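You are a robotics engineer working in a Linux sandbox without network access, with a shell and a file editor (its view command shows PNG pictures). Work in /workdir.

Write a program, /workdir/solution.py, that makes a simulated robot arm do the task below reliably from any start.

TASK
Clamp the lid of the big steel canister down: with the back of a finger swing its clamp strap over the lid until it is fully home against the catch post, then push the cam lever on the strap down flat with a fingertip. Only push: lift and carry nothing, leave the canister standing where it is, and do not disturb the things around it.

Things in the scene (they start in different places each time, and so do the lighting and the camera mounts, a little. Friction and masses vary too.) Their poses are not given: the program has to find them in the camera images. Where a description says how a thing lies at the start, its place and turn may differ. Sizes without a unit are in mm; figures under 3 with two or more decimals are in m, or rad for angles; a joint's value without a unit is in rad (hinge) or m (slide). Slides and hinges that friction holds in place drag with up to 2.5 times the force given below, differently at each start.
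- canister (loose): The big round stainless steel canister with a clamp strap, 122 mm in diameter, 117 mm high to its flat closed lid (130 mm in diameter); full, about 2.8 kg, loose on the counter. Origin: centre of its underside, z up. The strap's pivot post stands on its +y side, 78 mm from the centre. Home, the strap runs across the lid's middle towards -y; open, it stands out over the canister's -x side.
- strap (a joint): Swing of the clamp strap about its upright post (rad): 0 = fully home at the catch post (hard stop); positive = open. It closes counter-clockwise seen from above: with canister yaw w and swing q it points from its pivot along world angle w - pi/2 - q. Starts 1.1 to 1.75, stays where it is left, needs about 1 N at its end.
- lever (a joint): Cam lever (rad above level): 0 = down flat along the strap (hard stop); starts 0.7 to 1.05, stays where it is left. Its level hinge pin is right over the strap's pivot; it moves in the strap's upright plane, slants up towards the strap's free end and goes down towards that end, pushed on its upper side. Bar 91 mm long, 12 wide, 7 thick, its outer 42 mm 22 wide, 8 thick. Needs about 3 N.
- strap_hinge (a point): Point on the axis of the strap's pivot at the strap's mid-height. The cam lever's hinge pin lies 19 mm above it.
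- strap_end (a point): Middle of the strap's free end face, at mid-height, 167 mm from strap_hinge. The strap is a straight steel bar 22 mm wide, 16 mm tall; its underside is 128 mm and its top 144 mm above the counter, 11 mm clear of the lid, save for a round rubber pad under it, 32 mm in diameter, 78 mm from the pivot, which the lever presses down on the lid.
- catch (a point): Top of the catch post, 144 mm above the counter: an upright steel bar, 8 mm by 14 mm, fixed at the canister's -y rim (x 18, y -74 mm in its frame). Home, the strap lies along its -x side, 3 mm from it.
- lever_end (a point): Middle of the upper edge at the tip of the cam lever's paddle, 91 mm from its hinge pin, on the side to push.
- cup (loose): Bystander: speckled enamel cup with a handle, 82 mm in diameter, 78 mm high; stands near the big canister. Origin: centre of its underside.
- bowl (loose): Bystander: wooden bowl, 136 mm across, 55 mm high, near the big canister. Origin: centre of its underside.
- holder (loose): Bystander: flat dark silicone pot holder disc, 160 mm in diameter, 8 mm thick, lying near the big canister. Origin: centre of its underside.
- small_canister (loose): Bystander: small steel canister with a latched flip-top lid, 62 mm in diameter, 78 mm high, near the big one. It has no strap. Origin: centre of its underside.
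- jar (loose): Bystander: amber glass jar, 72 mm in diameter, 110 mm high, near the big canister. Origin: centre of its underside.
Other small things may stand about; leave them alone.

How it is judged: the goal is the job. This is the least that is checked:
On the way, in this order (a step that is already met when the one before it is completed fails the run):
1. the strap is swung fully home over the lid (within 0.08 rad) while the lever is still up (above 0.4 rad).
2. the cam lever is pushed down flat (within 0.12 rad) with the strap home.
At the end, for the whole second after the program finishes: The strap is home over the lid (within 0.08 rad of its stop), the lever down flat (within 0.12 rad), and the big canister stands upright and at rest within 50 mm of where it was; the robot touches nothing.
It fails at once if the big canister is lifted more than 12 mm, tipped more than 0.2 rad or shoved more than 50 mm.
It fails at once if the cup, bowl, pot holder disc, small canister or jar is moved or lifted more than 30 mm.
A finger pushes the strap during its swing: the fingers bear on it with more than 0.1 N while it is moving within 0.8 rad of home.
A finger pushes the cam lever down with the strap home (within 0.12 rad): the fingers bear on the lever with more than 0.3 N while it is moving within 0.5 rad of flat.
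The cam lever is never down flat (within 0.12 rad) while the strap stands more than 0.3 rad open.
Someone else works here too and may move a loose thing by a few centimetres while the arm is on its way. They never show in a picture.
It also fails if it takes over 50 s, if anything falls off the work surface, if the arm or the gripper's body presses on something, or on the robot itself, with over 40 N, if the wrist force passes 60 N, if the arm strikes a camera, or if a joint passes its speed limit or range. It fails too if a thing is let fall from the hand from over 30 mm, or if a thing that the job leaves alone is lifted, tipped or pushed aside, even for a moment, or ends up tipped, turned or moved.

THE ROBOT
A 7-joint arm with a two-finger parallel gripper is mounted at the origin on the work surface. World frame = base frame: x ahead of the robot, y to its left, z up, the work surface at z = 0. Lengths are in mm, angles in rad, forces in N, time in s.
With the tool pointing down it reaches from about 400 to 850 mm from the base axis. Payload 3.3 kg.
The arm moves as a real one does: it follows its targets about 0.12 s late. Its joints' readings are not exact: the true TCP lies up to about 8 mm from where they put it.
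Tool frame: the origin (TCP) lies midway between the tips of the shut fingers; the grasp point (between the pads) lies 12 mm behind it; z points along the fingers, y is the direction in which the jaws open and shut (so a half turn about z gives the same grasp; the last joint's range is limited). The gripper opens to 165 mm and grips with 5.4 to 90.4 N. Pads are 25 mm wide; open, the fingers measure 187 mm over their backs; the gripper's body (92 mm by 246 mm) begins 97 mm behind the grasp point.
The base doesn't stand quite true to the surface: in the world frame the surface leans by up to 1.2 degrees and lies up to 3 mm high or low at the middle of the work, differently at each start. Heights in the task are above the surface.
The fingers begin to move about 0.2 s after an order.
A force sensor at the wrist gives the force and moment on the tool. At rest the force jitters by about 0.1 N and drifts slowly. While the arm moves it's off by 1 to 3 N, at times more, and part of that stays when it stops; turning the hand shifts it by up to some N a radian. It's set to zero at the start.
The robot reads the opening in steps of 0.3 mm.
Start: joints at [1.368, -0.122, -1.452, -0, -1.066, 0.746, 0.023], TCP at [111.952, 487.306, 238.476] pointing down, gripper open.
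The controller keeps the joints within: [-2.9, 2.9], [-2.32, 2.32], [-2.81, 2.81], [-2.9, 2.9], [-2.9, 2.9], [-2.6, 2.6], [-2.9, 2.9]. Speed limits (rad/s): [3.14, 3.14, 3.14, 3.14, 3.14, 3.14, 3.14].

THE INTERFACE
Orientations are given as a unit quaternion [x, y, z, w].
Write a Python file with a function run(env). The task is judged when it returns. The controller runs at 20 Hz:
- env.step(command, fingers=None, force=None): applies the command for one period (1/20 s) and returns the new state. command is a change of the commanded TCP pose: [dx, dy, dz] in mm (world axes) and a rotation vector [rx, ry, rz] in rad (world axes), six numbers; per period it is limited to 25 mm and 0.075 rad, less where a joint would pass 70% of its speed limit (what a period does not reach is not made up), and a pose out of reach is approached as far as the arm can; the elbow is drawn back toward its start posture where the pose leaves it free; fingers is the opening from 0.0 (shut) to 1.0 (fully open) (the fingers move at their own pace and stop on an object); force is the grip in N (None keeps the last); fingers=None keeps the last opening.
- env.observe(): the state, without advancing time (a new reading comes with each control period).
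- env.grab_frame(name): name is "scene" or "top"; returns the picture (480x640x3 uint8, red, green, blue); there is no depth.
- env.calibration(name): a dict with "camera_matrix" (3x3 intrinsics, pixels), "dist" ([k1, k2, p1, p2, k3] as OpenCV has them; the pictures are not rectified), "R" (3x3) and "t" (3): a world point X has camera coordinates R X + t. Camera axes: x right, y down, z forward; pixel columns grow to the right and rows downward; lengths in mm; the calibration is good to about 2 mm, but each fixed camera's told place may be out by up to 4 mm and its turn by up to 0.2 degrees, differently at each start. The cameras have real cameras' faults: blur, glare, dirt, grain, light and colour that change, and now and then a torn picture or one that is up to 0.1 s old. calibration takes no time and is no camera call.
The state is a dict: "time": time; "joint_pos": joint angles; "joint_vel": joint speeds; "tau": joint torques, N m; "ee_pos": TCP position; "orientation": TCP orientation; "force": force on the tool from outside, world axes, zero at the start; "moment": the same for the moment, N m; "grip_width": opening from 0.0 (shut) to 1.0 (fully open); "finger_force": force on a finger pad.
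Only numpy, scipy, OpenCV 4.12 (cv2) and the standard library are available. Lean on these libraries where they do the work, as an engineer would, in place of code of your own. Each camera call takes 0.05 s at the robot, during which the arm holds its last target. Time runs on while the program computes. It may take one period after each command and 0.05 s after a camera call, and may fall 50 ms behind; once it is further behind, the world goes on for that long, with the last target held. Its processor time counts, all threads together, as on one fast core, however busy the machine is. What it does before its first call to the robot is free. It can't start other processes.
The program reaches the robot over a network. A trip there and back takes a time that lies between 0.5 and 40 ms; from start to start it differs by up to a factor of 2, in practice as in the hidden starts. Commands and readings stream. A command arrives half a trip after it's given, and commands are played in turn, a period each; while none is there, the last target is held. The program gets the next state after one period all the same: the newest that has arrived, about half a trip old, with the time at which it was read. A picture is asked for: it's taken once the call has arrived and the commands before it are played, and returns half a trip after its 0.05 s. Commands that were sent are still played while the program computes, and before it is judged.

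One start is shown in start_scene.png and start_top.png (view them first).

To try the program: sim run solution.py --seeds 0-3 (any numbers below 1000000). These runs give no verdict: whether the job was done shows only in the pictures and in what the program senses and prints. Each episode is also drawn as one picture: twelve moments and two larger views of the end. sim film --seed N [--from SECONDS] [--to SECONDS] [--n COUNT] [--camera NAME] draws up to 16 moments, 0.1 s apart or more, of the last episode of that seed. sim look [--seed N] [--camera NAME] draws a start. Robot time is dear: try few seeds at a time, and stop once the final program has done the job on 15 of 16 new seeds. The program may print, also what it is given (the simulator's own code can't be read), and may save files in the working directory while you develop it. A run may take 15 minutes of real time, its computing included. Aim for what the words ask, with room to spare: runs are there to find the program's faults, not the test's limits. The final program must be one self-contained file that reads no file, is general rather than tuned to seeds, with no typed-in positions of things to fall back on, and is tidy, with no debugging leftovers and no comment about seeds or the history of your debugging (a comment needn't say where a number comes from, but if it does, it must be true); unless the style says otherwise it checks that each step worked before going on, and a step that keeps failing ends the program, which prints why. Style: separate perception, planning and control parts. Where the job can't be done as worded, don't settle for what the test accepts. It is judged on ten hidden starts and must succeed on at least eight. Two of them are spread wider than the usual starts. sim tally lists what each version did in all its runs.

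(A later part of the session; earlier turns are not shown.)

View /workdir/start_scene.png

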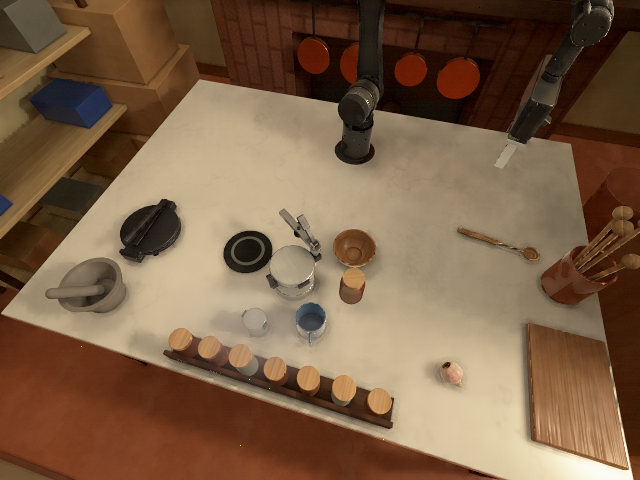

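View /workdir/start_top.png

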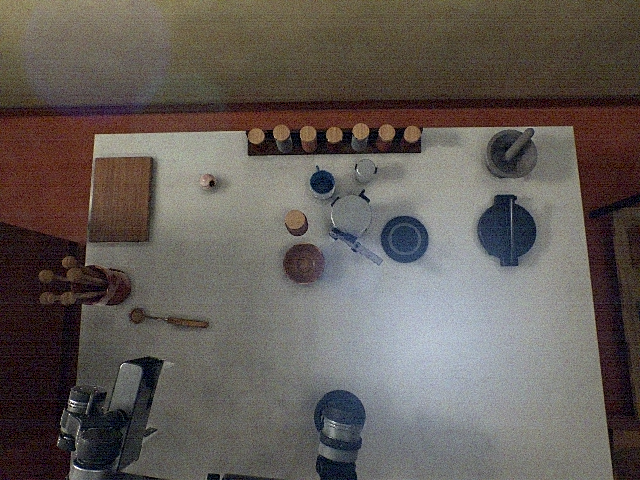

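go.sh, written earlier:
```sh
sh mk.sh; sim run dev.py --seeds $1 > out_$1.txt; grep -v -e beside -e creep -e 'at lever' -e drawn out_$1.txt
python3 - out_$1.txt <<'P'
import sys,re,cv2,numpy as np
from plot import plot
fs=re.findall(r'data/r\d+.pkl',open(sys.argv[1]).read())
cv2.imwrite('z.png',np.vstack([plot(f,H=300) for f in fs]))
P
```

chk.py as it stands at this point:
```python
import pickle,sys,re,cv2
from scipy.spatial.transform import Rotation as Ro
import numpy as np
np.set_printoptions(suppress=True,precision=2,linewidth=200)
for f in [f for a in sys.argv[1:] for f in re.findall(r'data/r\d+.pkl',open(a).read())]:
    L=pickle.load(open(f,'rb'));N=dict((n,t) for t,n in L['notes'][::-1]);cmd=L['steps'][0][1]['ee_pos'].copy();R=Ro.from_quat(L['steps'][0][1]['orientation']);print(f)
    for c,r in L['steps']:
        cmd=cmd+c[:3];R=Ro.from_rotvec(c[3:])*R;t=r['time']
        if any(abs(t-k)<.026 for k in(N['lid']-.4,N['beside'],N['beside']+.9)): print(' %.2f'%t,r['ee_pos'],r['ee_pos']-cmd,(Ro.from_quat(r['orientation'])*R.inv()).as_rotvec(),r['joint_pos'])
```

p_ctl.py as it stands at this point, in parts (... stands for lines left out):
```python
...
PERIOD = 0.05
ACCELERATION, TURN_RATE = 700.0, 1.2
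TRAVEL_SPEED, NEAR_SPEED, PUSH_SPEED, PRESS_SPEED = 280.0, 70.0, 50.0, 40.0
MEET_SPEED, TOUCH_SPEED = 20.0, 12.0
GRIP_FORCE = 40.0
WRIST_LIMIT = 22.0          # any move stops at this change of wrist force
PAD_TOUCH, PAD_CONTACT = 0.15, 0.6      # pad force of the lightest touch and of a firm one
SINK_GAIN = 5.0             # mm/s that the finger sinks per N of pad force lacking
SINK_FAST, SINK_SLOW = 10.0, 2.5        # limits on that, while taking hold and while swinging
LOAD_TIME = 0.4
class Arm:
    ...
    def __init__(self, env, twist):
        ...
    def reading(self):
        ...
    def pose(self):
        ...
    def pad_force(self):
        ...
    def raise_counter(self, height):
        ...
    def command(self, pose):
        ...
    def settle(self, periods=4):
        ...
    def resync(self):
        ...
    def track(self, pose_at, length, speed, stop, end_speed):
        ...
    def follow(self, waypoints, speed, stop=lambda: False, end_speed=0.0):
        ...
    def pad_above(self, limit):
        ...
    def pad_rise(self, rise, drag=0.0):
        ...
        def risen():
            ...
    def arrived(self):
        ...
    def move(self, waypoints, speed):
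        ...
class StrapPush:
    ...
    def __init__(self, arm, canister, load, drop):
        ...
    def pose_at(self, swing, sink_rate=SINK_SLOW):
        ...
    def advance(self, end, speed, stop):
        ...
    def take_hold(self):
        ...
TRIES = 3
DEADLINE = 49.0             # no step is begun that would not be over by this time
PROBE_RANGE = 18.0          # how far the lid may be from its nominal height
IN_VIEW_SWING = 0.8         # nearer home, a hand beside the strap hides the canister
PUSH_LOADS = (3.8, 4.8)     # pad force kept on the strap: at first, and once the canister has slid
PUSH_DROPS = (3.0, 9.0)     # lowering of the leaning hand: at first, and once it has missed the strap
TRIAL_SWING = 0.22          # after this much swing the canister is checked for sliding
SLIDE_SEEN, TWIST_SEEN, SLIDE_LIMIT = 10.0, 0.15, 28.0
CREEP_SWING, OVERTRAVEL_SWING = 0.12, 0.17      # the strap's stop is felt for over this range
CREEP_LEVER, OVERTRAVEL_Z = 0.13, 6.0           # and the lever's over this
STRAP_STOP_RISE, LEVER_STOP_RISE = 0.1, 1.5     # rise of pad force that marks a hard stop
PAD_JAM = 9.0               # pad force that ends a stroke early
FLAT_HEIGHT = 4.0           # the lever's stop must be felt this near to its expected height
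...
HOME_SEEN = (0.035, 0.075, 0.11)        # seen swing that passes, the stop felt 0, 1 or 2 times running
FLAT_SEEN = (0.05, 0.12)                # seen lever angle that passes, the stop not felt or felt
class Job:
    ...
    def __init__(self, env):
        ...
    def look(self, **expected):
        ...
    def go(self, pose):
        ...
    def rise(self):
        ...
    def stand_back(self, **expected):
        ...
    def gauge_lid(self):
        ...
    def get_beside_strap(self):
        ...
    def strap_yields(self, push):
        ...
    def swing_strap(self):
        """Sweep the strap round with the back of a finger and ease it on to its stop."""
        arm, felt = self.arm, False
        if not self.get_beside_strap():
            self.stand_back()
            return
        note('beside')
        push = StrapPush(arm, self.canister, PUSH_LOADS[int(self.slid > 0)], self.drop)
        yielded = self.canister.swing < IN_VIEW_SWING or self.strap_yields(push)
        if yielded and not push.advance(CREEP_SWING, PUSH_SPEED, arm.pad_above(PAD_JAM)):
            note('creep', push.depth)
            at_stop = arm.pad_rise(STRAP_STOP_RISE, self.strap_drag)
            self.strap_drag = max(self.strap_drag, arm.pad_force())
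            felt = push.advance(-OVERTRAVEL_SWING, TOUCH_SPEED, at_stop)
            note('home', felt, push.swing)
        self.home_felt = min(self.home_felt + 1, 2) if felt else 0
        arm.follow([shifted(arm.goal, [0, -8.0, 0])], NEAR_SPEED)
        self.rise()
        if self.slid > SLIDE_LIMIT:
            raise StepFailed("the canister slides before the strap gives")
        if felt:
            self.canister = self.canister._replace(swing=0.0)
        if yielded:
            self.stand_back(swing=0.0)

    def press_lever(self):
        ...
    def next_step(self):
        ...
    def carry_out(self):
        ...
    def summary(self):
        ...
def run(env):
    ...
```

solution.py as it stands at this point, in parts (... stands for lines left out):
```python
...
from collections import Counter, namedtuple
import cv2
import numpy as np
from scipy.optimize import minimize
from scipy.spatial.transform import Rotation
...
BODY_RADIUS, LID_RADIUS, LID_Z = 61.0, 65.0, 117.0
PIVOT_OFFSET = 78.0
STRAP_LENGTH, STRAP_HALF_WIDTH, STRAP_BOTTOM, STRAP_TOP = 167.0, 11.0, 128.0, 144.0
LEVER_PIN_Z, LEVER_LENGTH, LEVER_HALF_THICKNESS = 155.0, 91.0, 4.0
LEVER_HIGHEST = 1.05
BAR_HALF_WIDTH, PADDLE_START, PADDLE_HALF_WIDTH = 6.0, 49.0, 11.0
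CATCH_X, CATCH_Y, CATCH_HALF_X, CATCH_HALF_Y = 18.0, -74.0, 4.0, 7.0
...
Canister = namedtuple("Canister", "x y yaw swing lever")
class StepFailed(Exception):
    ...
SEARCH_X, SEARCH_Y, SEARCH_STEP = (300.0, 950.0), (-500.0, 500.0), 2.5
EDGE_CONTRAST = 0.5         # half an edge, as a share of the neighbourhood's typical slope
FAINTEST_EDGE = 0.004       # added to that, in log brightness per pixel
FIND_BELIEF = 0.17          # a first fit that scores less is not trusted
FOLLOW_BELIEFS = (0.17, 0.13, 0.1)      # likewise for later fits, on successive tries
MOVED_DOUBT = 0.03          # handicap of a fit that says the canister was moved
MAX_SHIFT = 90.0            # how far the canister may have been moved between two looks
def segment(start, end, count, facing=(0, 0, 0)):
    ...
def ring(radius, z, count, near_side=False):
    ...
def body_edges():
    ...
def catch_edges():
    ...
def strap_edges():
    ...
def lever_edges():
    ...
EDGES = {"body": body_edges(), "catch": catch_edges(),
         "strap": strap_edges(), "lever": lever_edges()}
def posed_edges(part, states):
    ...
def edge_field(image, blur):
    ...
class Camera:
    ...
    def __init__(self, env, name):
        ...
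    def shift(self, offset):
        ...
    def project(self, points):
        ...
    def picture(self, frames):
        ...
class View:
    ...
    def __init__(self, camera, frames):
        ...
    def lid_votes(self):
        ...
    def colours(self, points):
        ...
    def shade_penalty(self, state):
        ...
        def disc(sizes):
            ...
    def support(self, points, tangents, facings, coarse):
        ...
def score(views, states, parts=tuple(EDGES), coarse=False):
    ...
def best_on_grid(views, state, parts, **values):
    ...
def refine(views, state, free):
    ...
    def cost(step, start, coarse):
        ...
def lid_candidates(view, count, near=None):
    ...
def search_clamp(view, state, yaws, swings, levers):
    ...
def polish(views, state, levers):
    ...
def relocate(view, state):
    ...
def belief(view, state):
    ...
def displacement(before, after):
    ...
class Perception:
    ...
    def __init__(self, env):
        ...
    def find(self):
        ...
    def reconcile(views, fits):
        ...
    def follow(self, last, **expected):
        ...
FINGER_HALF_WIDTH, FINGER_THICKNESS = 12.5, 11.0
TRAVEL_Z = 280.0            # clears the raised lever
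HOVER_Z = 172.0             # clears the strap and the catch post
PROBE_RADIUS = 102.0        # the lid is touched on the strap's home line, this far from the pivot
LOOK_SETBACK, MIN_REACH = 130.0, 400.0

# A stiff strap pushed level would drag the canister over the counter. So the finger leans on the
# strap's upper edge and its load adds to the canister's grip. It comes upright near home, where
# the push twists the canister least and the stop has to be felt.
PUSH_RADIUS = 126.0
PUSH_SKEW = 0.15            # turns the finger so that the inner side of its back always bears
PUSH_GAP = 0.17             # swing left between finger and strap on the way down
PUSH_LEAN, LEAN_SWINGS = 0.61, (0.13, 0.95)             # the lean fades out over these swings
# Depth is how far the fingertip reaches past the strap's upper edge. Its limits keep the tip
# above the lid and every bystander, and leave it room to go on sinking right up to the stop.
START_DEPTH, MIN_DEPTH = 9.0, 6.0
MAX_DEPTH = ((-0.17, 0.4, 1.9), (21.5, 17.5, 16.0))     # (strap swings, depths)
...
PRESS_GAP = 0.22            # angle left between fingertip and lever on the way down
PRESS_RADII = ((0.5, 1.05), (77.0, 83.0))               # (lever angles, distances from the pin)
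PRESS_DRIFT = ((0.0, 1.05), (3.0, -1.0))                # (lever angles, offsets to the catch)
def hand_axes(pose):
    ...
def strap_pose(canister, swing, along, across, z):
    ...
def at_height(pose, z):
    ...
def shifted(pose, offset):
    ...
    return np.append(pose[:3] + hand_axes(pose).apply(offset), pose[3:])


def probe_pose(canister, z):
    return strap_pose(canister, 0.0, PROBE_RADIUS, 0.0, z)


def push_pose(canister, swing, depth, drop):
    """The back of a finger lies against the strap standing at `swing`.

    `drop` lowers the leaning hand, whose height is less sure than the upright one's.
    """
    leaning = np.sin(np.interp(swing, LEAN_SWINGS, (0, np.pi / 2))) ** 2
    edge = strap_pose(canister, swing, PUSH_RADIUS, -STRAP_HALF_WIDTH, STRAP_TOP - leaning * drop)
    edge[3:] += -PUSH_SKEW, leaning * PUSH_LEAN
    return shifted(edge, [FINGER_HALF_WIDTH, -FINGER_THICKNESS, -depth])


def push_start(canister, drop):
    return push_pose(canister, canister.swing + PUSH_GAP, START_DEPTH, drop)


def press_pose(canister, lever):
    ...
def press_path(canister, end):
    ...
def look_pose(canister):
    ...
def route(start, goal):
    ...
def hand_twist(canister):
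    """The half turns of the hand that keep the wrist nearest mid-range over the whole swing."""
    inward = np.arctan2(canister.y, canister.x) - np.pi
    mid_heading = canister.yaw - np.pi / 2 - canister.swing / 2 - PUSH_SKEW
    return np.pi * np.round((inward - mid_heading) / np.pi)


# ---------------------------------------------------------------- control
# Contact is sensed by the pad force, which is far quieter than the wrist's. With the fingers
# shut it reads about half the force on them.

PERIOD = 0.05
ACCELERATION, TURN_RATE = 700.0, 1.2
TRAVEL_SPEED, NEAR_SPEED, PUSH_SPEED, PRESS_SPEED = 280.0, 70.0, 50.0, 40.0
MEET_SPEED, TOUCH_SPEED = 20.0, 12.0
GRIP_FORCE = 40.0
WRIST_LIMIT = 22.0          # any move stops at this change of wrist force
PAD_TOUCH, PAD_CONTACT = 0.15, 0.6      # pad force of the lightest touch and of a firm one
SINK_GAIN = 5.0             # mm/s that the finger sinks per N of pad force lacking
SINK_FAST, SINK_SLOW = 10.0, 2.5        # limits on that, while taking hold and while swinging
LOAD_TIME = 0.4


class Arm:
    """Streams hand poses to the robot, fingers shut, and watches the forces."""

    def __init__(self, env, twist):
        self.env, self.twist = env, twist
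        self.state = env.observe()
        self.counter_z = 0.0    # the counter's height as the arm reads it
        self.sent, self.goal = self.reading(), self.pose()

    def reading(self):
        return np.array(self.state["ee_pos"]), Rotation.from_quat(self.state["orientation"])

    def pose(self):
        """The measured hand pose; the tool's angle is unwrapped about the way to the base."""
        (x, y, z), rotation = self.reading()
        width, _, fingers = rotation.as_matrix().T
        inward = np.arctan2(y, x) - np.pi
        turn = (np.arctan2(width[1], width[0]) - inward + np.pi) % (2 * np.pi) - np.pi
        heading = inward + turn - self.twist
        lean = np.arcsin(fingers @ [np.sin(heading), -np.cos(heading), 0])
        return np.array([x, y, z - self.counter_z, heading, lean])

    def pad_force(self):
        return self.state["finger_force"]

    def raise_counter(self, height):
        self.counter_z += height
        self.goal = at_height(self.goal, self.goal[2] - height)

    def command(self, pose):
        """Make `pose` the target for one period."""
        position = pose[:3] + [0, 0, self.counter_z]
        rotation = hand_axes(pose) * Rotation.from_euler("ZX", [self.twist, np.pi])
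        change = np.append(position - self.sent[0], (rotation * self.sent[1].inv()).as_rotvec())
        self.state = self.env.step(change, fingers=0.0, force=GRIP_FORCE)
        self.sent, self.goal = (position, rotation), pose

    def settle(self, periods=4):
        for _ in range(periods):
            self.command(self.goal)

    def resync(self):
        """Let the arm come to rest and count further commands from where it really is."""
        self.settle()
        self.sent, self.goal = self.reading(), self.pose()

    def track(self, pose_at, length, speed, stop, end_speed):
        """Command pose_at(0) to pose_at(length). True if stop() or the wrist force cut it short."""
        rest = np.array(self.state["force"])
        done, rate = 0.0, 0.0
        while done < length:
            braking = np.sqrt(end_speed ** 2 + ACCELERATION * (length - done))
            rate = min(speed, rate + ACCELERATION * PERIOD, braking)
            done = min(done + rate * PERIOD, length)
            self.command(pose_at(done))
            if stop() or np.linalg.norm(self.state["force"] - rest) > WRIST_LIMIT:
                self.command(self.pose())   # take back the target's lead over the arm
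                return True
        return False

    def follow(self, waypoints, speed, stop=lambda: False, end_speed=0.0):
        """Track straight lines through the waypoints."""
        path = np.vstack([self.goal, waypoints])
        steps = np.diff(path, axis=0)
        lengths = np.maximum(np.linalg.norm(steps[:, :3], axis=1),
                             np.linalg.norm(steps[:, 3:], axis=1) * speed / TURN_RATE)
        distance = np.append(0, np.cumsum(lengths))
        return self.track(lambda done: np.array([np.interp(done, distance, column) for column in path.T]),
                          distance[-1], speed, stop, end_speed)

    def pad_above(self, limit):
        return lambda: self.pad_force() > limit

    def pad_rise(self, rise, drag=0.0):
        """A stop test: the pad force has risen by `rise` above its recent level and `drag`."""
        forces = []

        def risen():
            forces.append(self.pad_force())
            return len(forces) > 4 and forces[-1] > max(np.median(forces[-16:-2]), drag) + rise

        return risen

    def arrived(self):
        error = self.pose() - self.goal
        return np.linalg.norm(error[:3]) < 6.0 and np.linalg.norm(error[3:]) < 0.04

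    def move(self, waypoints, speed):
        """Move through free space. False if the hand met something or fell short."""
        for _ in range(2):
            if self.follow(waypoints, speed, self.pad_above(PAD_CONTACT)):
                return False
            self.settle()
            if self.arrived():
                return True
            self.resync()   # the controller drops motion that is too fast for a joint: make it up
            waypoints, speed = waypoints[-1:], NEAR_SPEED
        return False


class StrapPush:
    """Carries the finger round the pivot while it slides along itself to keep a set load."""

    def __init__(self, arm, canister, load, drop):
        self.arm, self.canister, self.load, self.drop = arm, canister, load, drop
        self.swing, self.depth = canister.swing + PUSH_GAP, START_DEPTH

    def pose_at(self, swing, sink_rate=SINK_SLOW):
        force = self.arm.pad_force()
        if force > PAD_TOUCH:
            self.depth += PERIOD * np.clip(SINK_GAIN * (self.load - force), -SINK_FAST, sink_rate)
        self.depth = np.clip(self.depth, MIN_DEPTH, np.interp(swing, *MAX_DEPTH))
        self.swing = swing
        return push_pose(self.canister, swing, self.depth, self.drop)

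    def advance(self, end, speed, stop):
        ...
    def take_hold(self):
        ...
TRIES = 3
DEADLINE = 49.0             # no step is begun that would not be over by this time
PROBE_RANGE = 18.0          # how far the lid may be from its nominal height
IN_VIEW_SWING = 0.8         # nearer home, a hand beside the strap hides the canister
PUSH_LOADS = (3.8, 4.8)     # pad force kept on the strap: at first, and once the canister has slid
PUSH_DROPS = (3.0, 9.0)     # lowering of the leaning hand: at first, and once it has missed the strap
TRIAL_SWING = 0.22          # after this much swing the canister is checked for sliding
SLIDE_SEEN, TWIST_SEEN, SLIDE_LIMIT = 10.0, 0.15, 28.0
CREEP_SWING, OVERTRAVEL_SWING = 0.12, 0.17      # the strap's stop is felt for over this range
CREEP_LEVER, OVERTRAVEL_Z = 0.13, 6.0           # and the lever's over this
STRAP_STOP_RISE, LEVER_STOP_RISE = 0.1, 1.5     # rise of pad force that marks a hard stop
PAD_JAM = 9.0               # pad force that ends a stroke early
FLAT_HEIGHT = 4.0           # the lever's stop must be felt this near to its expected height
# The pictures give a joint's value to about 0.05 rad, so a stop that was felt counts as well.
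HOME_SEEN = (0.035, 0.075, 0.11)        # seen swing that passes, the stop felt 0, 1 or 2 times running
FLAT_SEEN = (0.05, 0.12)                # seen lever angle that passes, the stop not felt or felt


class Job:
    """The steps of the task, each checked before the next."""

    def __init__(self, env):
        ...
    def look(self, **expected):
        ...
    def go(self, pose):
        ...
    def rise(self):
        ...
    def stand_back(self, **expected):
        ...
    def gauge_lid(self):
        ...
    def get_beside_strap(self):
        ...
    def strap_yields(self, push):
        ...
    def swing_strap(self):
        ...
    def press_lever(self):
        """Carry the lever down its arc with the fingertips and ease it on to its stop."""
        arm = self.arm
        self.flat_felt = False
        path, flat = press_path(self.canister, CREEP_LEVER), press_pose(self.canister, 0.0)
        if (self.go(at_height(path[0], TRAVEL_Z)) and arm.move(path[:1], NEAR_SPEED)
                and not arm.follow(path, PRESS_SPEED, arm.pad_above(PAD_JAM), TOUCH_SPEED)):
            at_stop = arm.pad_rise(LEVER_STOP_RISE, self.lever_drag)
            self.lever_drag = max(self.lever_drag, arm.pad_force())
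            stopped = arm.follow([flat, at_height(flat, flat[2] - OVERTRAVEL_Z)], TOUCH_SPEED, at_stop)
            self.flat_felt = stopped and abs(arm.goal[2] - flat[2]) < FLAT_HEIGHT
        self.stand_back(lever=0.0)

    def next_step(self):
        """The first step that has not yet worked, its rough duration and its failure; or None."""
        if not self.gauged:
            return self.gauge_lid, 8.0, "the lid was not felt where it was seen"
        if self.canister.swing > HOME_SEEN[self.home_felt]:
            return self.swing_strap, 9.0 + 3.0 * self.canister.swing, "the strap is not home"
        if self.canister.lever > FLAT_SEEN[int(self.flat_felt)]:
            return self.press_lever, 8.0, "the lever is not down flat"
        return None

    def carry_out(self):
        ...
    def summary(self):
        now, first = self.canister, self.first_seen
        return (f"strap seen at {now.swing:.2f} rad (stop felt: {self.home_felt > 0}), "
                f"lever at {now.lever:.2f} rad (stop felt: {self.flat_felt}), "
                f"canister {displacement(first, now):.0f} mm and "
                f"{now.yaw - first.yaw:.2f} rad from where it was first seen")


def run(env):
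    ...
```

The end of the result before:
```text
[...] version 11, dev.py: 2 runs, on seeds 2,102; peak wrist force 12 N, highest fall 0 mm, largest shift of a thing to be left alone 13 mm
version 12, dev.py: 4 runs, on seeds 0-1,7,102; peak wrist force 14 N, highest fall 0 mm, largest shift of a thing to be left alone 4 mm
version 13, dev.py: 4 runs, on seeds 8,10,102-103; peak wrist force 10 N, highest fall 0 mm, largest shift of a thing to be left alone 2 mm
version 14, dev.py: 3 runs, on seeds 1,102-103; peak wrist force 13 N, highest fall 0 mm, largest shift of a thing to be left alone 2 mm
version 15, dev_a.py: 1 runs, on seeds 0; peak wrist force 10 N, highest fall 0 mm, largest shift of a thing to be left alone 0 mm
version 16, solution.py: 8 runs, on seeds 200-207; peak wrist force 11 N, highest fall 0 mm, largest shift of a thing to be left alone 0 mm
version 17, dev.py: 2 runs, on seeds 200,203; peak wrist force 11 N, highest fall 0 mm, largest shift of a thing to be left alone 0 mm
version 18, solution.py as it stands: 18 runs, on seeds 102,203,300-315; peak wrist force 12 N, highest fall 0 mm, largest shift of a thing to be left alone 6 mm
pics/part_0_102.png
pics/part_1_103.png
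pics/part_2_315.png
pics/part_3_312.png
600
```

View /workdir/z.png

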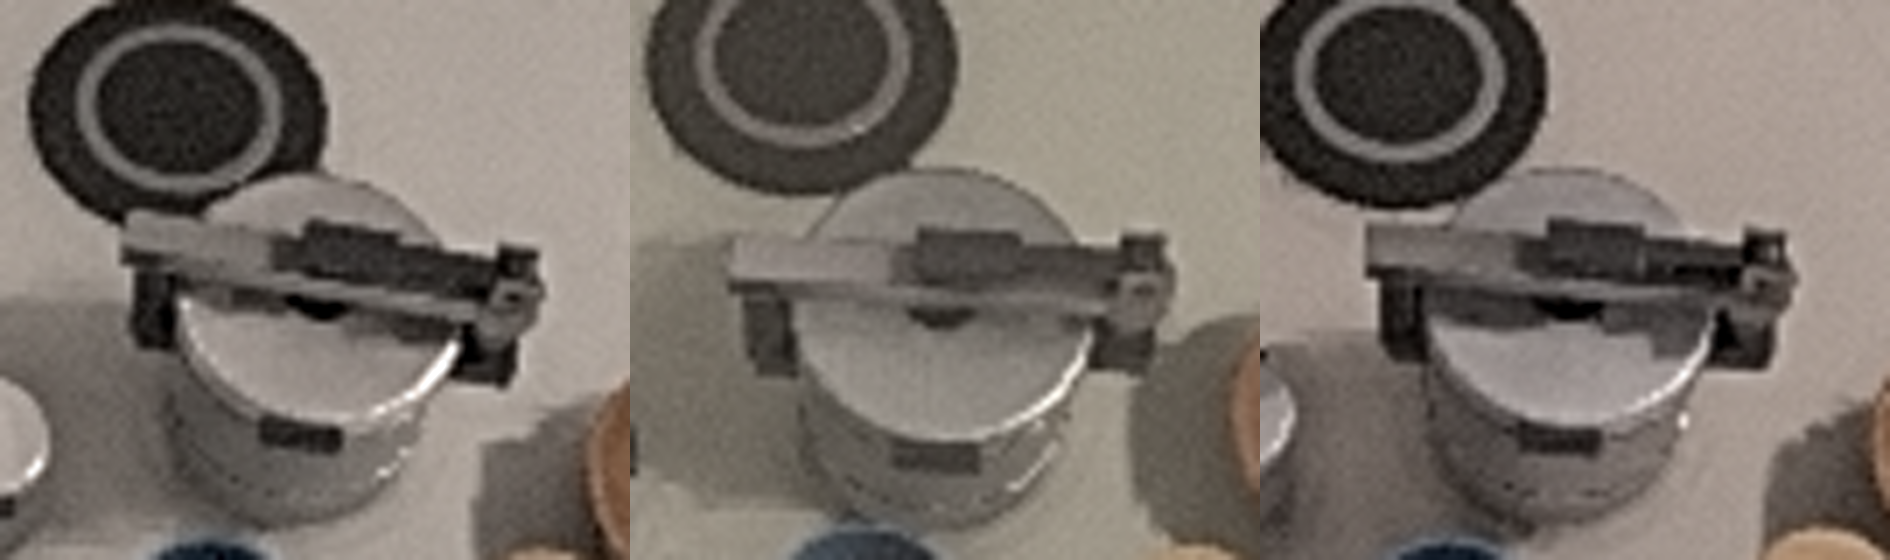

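```bash
cd /workdir; sh go.sh 312,315; cp z.png z1.png; sim tally | tail -1; python3 - <<'E'
import re,pickle,cv2,numpy as np
T=[]
for f in re.findall(r'data/r\d+.pkl',open('out_312,315.txt').read()):
    L=pickle.load(open(f,'rb'))
    g=[cv2.cvtColor(np.mean([x[2] for x in fr],0).astype(np.float32),cv2.COLOR_RGB2GRAY) for fr in (L['frames'][:3],L['frames'][-3:])]
    g=[x[195:355,220:457]/np.median(x[170:370,200:450])*170 for x in g]
    T.append(cv2.resize(np.clip(np.dstack([g[0],g[0],g[1]]),0,255).astype(np.uint8),(950,640),interpolation=cv2.INTER_CUBIC))
cv2.imwrite('z.png',np.vstack([cv2.imread('z1.png'),np.hstack(T)]))
E
```

View /workdir/z.png

```text
seed 312: ran (41.07 s, 3.22 s of it while the program computed)
  peaks (forces smoothed over 0.04 s; joint_speed as a share of its limit): {'wrist_N': 10.56, 'joint_speed': 0.66}
    1.27 find [508.36  33.34  -0.81   1.46   0.68]
    5.08 look [509.06  33.94  -0.79   1.48   0.68]
    8.82 lid [492.    16.98 120.65  -2.36  -0.  ]
    12.92 look [508.97  32.3   -0.82   1.46   0.68]
    14.92 hold -0.02047619047618987 13.0
    16.18 look [506.76  32.6   -0.74   1.3    0.68]
    19.02 creep 17.097244560138627
    22.07 home False -0.17000000000000004
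    24.93 look [509.36  24.94  -0.49   0.07   0.68]
    27.28 creep 9.0
    29.38 home True -0.07523809523809535
    31.79 look [510.21  25.05  -0.48   0.02   0.68]
    36.29 creep
    37.39 flat True -0.6077930767701787
    39.77 look [510.33  24.9   -0.48   0.03  -0.06]
    Done: strap seen at 0.03 rad (stop felt: True), lever at -0.06 rad (stop felt: True), canister 9 mm and 0.33 rad from where it was first seen.
    data/r1799218900202727250.pkl
seed 315: ran (48.66 s, 2.83 s of it while the program computed)
  peaks (forces smoothed over 0.04 s; joint_speed as a share of its limit): {'wrist_N': 10.73, 'joint_speed': 0.39}
    1.32 find [539.94 154.05   0.11   1.52   0.98]
    4.78 look [539.93 153.93   0.11   1.53   0.98]
    8.53 lid [542.78 129.52 122.94  -1.46   0.  ]
    12.61 look [539.93 153.93   0.11   1.53   0.98]
    14.71 hold -0.044285714285713595 12.891157369801657
    15.78 look [539.67 153.97   0.15   1.3    0.98]
    18.73 creep 19.40160656716243
    20.73 home True -0.06571428571428592
    23.38 look [540.83 154.39   0.15   0.02   0.98]
    27.88 creep
    28.88 flat True 0.18690098523833854
    31.28 look [540.68 154.17   0.17   0.04   0.36]
    35.78 creep
    36.83 flat True 0.1667225918782549
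    39.33 look [540.68 154.17   0.17   0.04   0.36]
    43.83 creep
    44.88 flat True 0.16538919663881302
    47.36 look [540.68 154.17   0.17   0.04   0.36]
    Stopped: the lever is not down flat after 3 tries.
    data/r1799218907702441779.pkl
2 run
version 19, dev.py: 2 runs, on seeds 312,315; peak wrist force 11 N, highest fall 0 mm, largest shift of a thing to be left alone 6 mm
```

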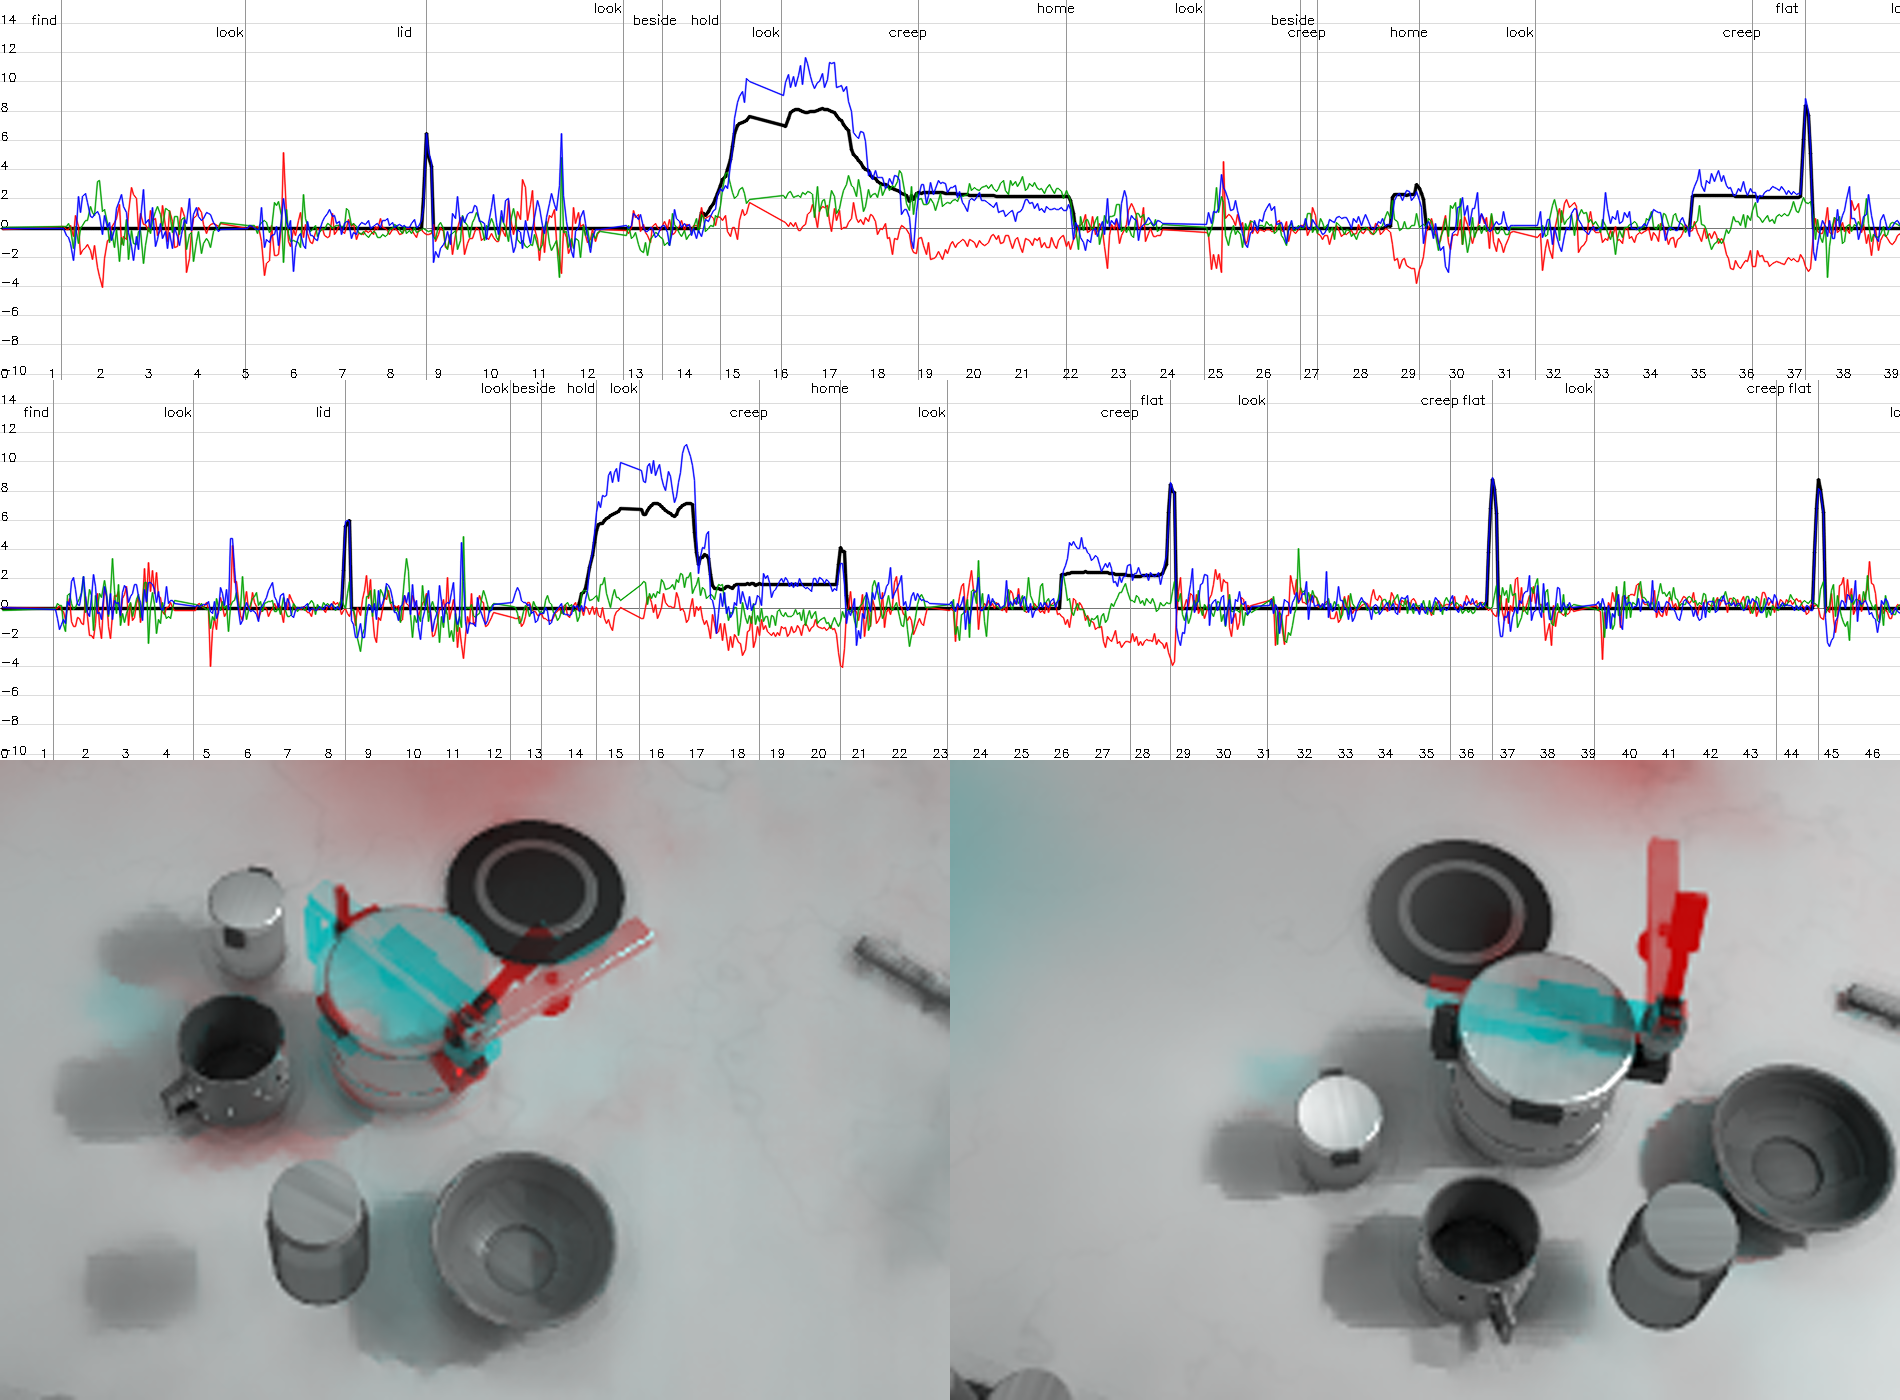

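```bash
cd /workdir; cp solution.py v2.py; python3 - <<'E'
s=open('p_plan.py').read()
s=s.replace("def push_pose(canister, swing, depth, drop):","def push_pose(canister, swing, radius, depth, drop):")
s=s.replace("strap_pose(canister, swing, PUSH_RADIUS, -STRAP","strap_pose(canister, swing, radius, -STRAP").replace("PUSH_GAP, START_DEPTH, drop)","PUSH_GAP, PUSH_RADIUS, START_DEPTH, drop)")
s=s.replace("PUSH_RADIUS = 126.0\n","PUSH_RADIUS, MIN_PUSH_RADIUS = 132.0, 112.0\n")
open('p_plan.py','w').write(s)
s=open('p_ctl.py').read()
s=s.replace('''    """Carries the finger round the pivot while it slides along itself to keep a set load."""
''','''    """Carries the finger round the pivot while steering its friction to steady the canister.

    The finger sinks along itself to keep a set load, and creeps along the strap to keep its
    friction pointing at the pivot, which works against twisting the canister.
    """
''')
s=s.replace('''        self.swing, self.depth = canister.swing + PUSH_GAP, START_DEPTH
''','''        self.swing, self.radius, self.depth = canister.swing + PUSH_GAP, PUSH_RADIUS, START_DEPTH
        self.free_reading = arm.inward_force()
''')
s=s.replace('''-SINK_FAST, sink_rate)
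''','''-SINK_FAST, sink_rate)
            lacking = INWARD_SHARE * force - (self.arm.inward_force() - self.free_reading)
            self.radius -= PERIOD * np.clip(INWARD_GAIN * lacking, 0, INWARD_RATE)
        self.radius = max(self.radius, MIN_PUSH_RADIUS)
''').replace("swing, self.depth, self.drop)","swing, self.radius, self.depth, self.drop)")
s=s.replace("LOAD_TIME = 0.4",'''LOAD_TIME = 0.4
WRIST_LEVER = 0.23          # m from the wrist sensor to the fingertips
INWARD_SHARE = 0.7          # least friction wanted towards the pivot, per N of pad force
INWARD_GAIN, INWARD_RATE = 5.0, 10.0    # mm/s of creep per N of it lacking, and its limit''')
s=s.replace('''    def raise_counter''','''    def inward_force(self):
        """The fingertips' push along the strap towards its pivot, read from the wrist moment."""
        return -hand_axes(self.goal).inv().apply(self.state["moment"])[1] / WRIST_LEVER

    def raise_counter''')
s=s.replace('''        self.stand_back(lever=0.0)
''','''        if self.flat_felt:      # nothing but the flat lever stops the fingertips at that height
            self.canister = self.canister._replace(lever=0.0)
            self.stand_back()
        else:
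            self.stand_back(lever=0.0)
''')
s=s.replace("FLAT_SEEN[int(self.flat_felt)]","FLAT_SEEN").replace("FLAT_SEEN = (0.05, 0.12)                # seen lever angle that passes, the stop not felt or felt","FLAT_SEEN = 0.05                        # seen lever angle that passes if the stop was not felt")
s=s.replace('''f"lever at {now.lever:.2f} rad (stop felt: {self.flat_felt}), "''','''f"lever {'felt' if self.flat_felt else 'seen'} flat, "''')
s=s.replace("note('creep', push.depth)","note('creep', push.depth, push.radius)").replace("note('home', felt, push.swing)","note('home', felt, push.swing, push.radius)")
open('p_ctl.py','w').write(s)
E
sh go.sh 312,102,300,301; sim tally | tail -1
```

View /workdir/z.png

```text
seed 312: ran (33.31 s, 2.62 s of it while the program computed)
  peaks (forces smoothed over 0.04 s; joint_speed as a share of its limit): {'wrist_N': 11.47, 'joint_speed': 0.66}
    1.27 find [508.36  33.34  -0.81   1.46   0.68]
    5.08 look [509.06  33.94  -0.79   1.48   0.68]
    8.82 lid [492.    16.98 120.65  -2.36  -0.  ]
    12.93 look [508.75  32.4   -0.83   1.47   0.68]
    14.98 hold -0.019393939393939297 13.0
    16.22 look [506.77  32.48  -0.75   1.28   0.68]
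    19.17 creep 16.163842307924646 122.18480038821765
    21.47 home True -0.08454545454545481 120.17868952901175
    23.93 look [508.4   29.75  -0.75   0.01   0.68]
    28.43 creep
    29.52 flat True -0.6674117564101323
    32.01 look [508.03  29.9   -0.71   0.03   0.  ]
    Done: strap seen at 0.03 rad (stop felt: True), lever felt flat, canister 3 mm and 0.10 rad from where it was first seen.
    data/r1799219028862764037.pkl
seed 102: ran (34.48 s, 2.3 s of it while the program computed)
  peaks (forces smoothed over 0.04 s; joint_speed as a share of its limit): {'wrist_N': 9.74, 'joint_speed': 0.42}
    1.28 find [601.86 -25.92  -0.31   1.74   0.77]
    5.35 look [601.86 -23.64  -0.29   1.74   0.77]
    9.40 lid [594.94 -47.05 118.97  -1.86  -0.  ]
    13.69 look [602.46 -24.6   -0.29   1.75   0.77]
    15.79 hold -0.034545454545454435 12.79014485734151
    16.98 look [602.65 -25.73  -0.28   1.53   0.77]
    20.68 creep 19.464912280701753 131.98155654198052
    22.57 home True -0.04818181818181838 131.79901991710625
    25.21 look [603.2  -25.73  -0.28   0.     0.77]
    29.71 creep
    30.71 flat True 0.3055451932413007
    33.17 look [603.44 -25.58  -0.26   0.01   0.  ]
    Done: strap seen at 0.01 rad (stop felt: True), lever felt flat, canister 2 mm and 0.05 rad from where it was first seen.
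    data/r1799219033950235579.pkl
seed 300: ran (34.37 s, 2.42 s of it while the program computed)
  peaks (forces smoothed over 0.04 s; joint_speed as a share of its limit): {'wrist_N': 10.97, 'joint_speed': 0.67}
    1.25 find [ 520.67 -115.74   -0.93    1.7     0.74]
    5.47 look [ 520.58 -116.03   -0.92    1.71    0.74]
    9.37 lid [ 501.48 -130.78  120.24   -2.49   -0.  ]
    13.72 look [ 521.13 -115.59   -0.93    1.69    0.74]
    15.72 hold -0.019393939393939297 13.0
    16.82 look [ 521.21 -116.47   -0.9     1.47    0.74]
    20.38 creep 19.385681929106887 121.65592667483314
    22.27 home True -0.04818181818181816 120.58873014219758
    24.88 look [ 520.53 -116.18   -0.88    0.02    0.74]
    29.48 creep
    30.52 flat True 0.1909268326894562
    33.07 look [ 521.82 -115.13   -0.87    0.01    0.  ]
    Done: strap seen at 0.01 rad (stop felt: True), lever felt flat, canister 1 mm and 0.05 rad from where it was first seen.
    data/r1799219033132079614.pkl
seed 301: ran (33.94 s, 3.0 s of it while the program computed)
  peaks (forces smoothed over 0.04 s; joint_speed as a share of its limit): {'wrist_N': 9.63, 'joint_speed': 0.35}
    1.77 find [ 530.78 -178.89    0.51    1.33    0.74]
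    6.38 look [ 530.94 -178.01    0.53    1.34    0.74]
    10.48 lid [ 543.13 -198.66  118.53   -1.04   -0.  ]
    14.47 look [ 530.95 -177.96    0.53    1.34    0.74]
    16.82 hold -0.07242424242424228 12.835032385797966
    17.97 look [ 530.64 -177.48    0.52    1.07    0.74]
    20.47 creep 19.453689310431873 130.60083406290713
    22.22 home True -0.0345454545454546 129.20313050294854
    25.12 look [ 530.62 -178.05    0.53   -0.      0.74]
    29.27 creep
    30.27 flat True 0.024163228105777534
    32.64 look [ 531.05 -178.53    0.66    0.06    0.  ]
    Done: strap seen at 0.06 rad (stop felt: True), lever felt flat, canister 0 mm and 0.15 rad from where it was first seen.
    data/r1799219035527018401.pkl
4 run
The program as it stands hasn't run.
```

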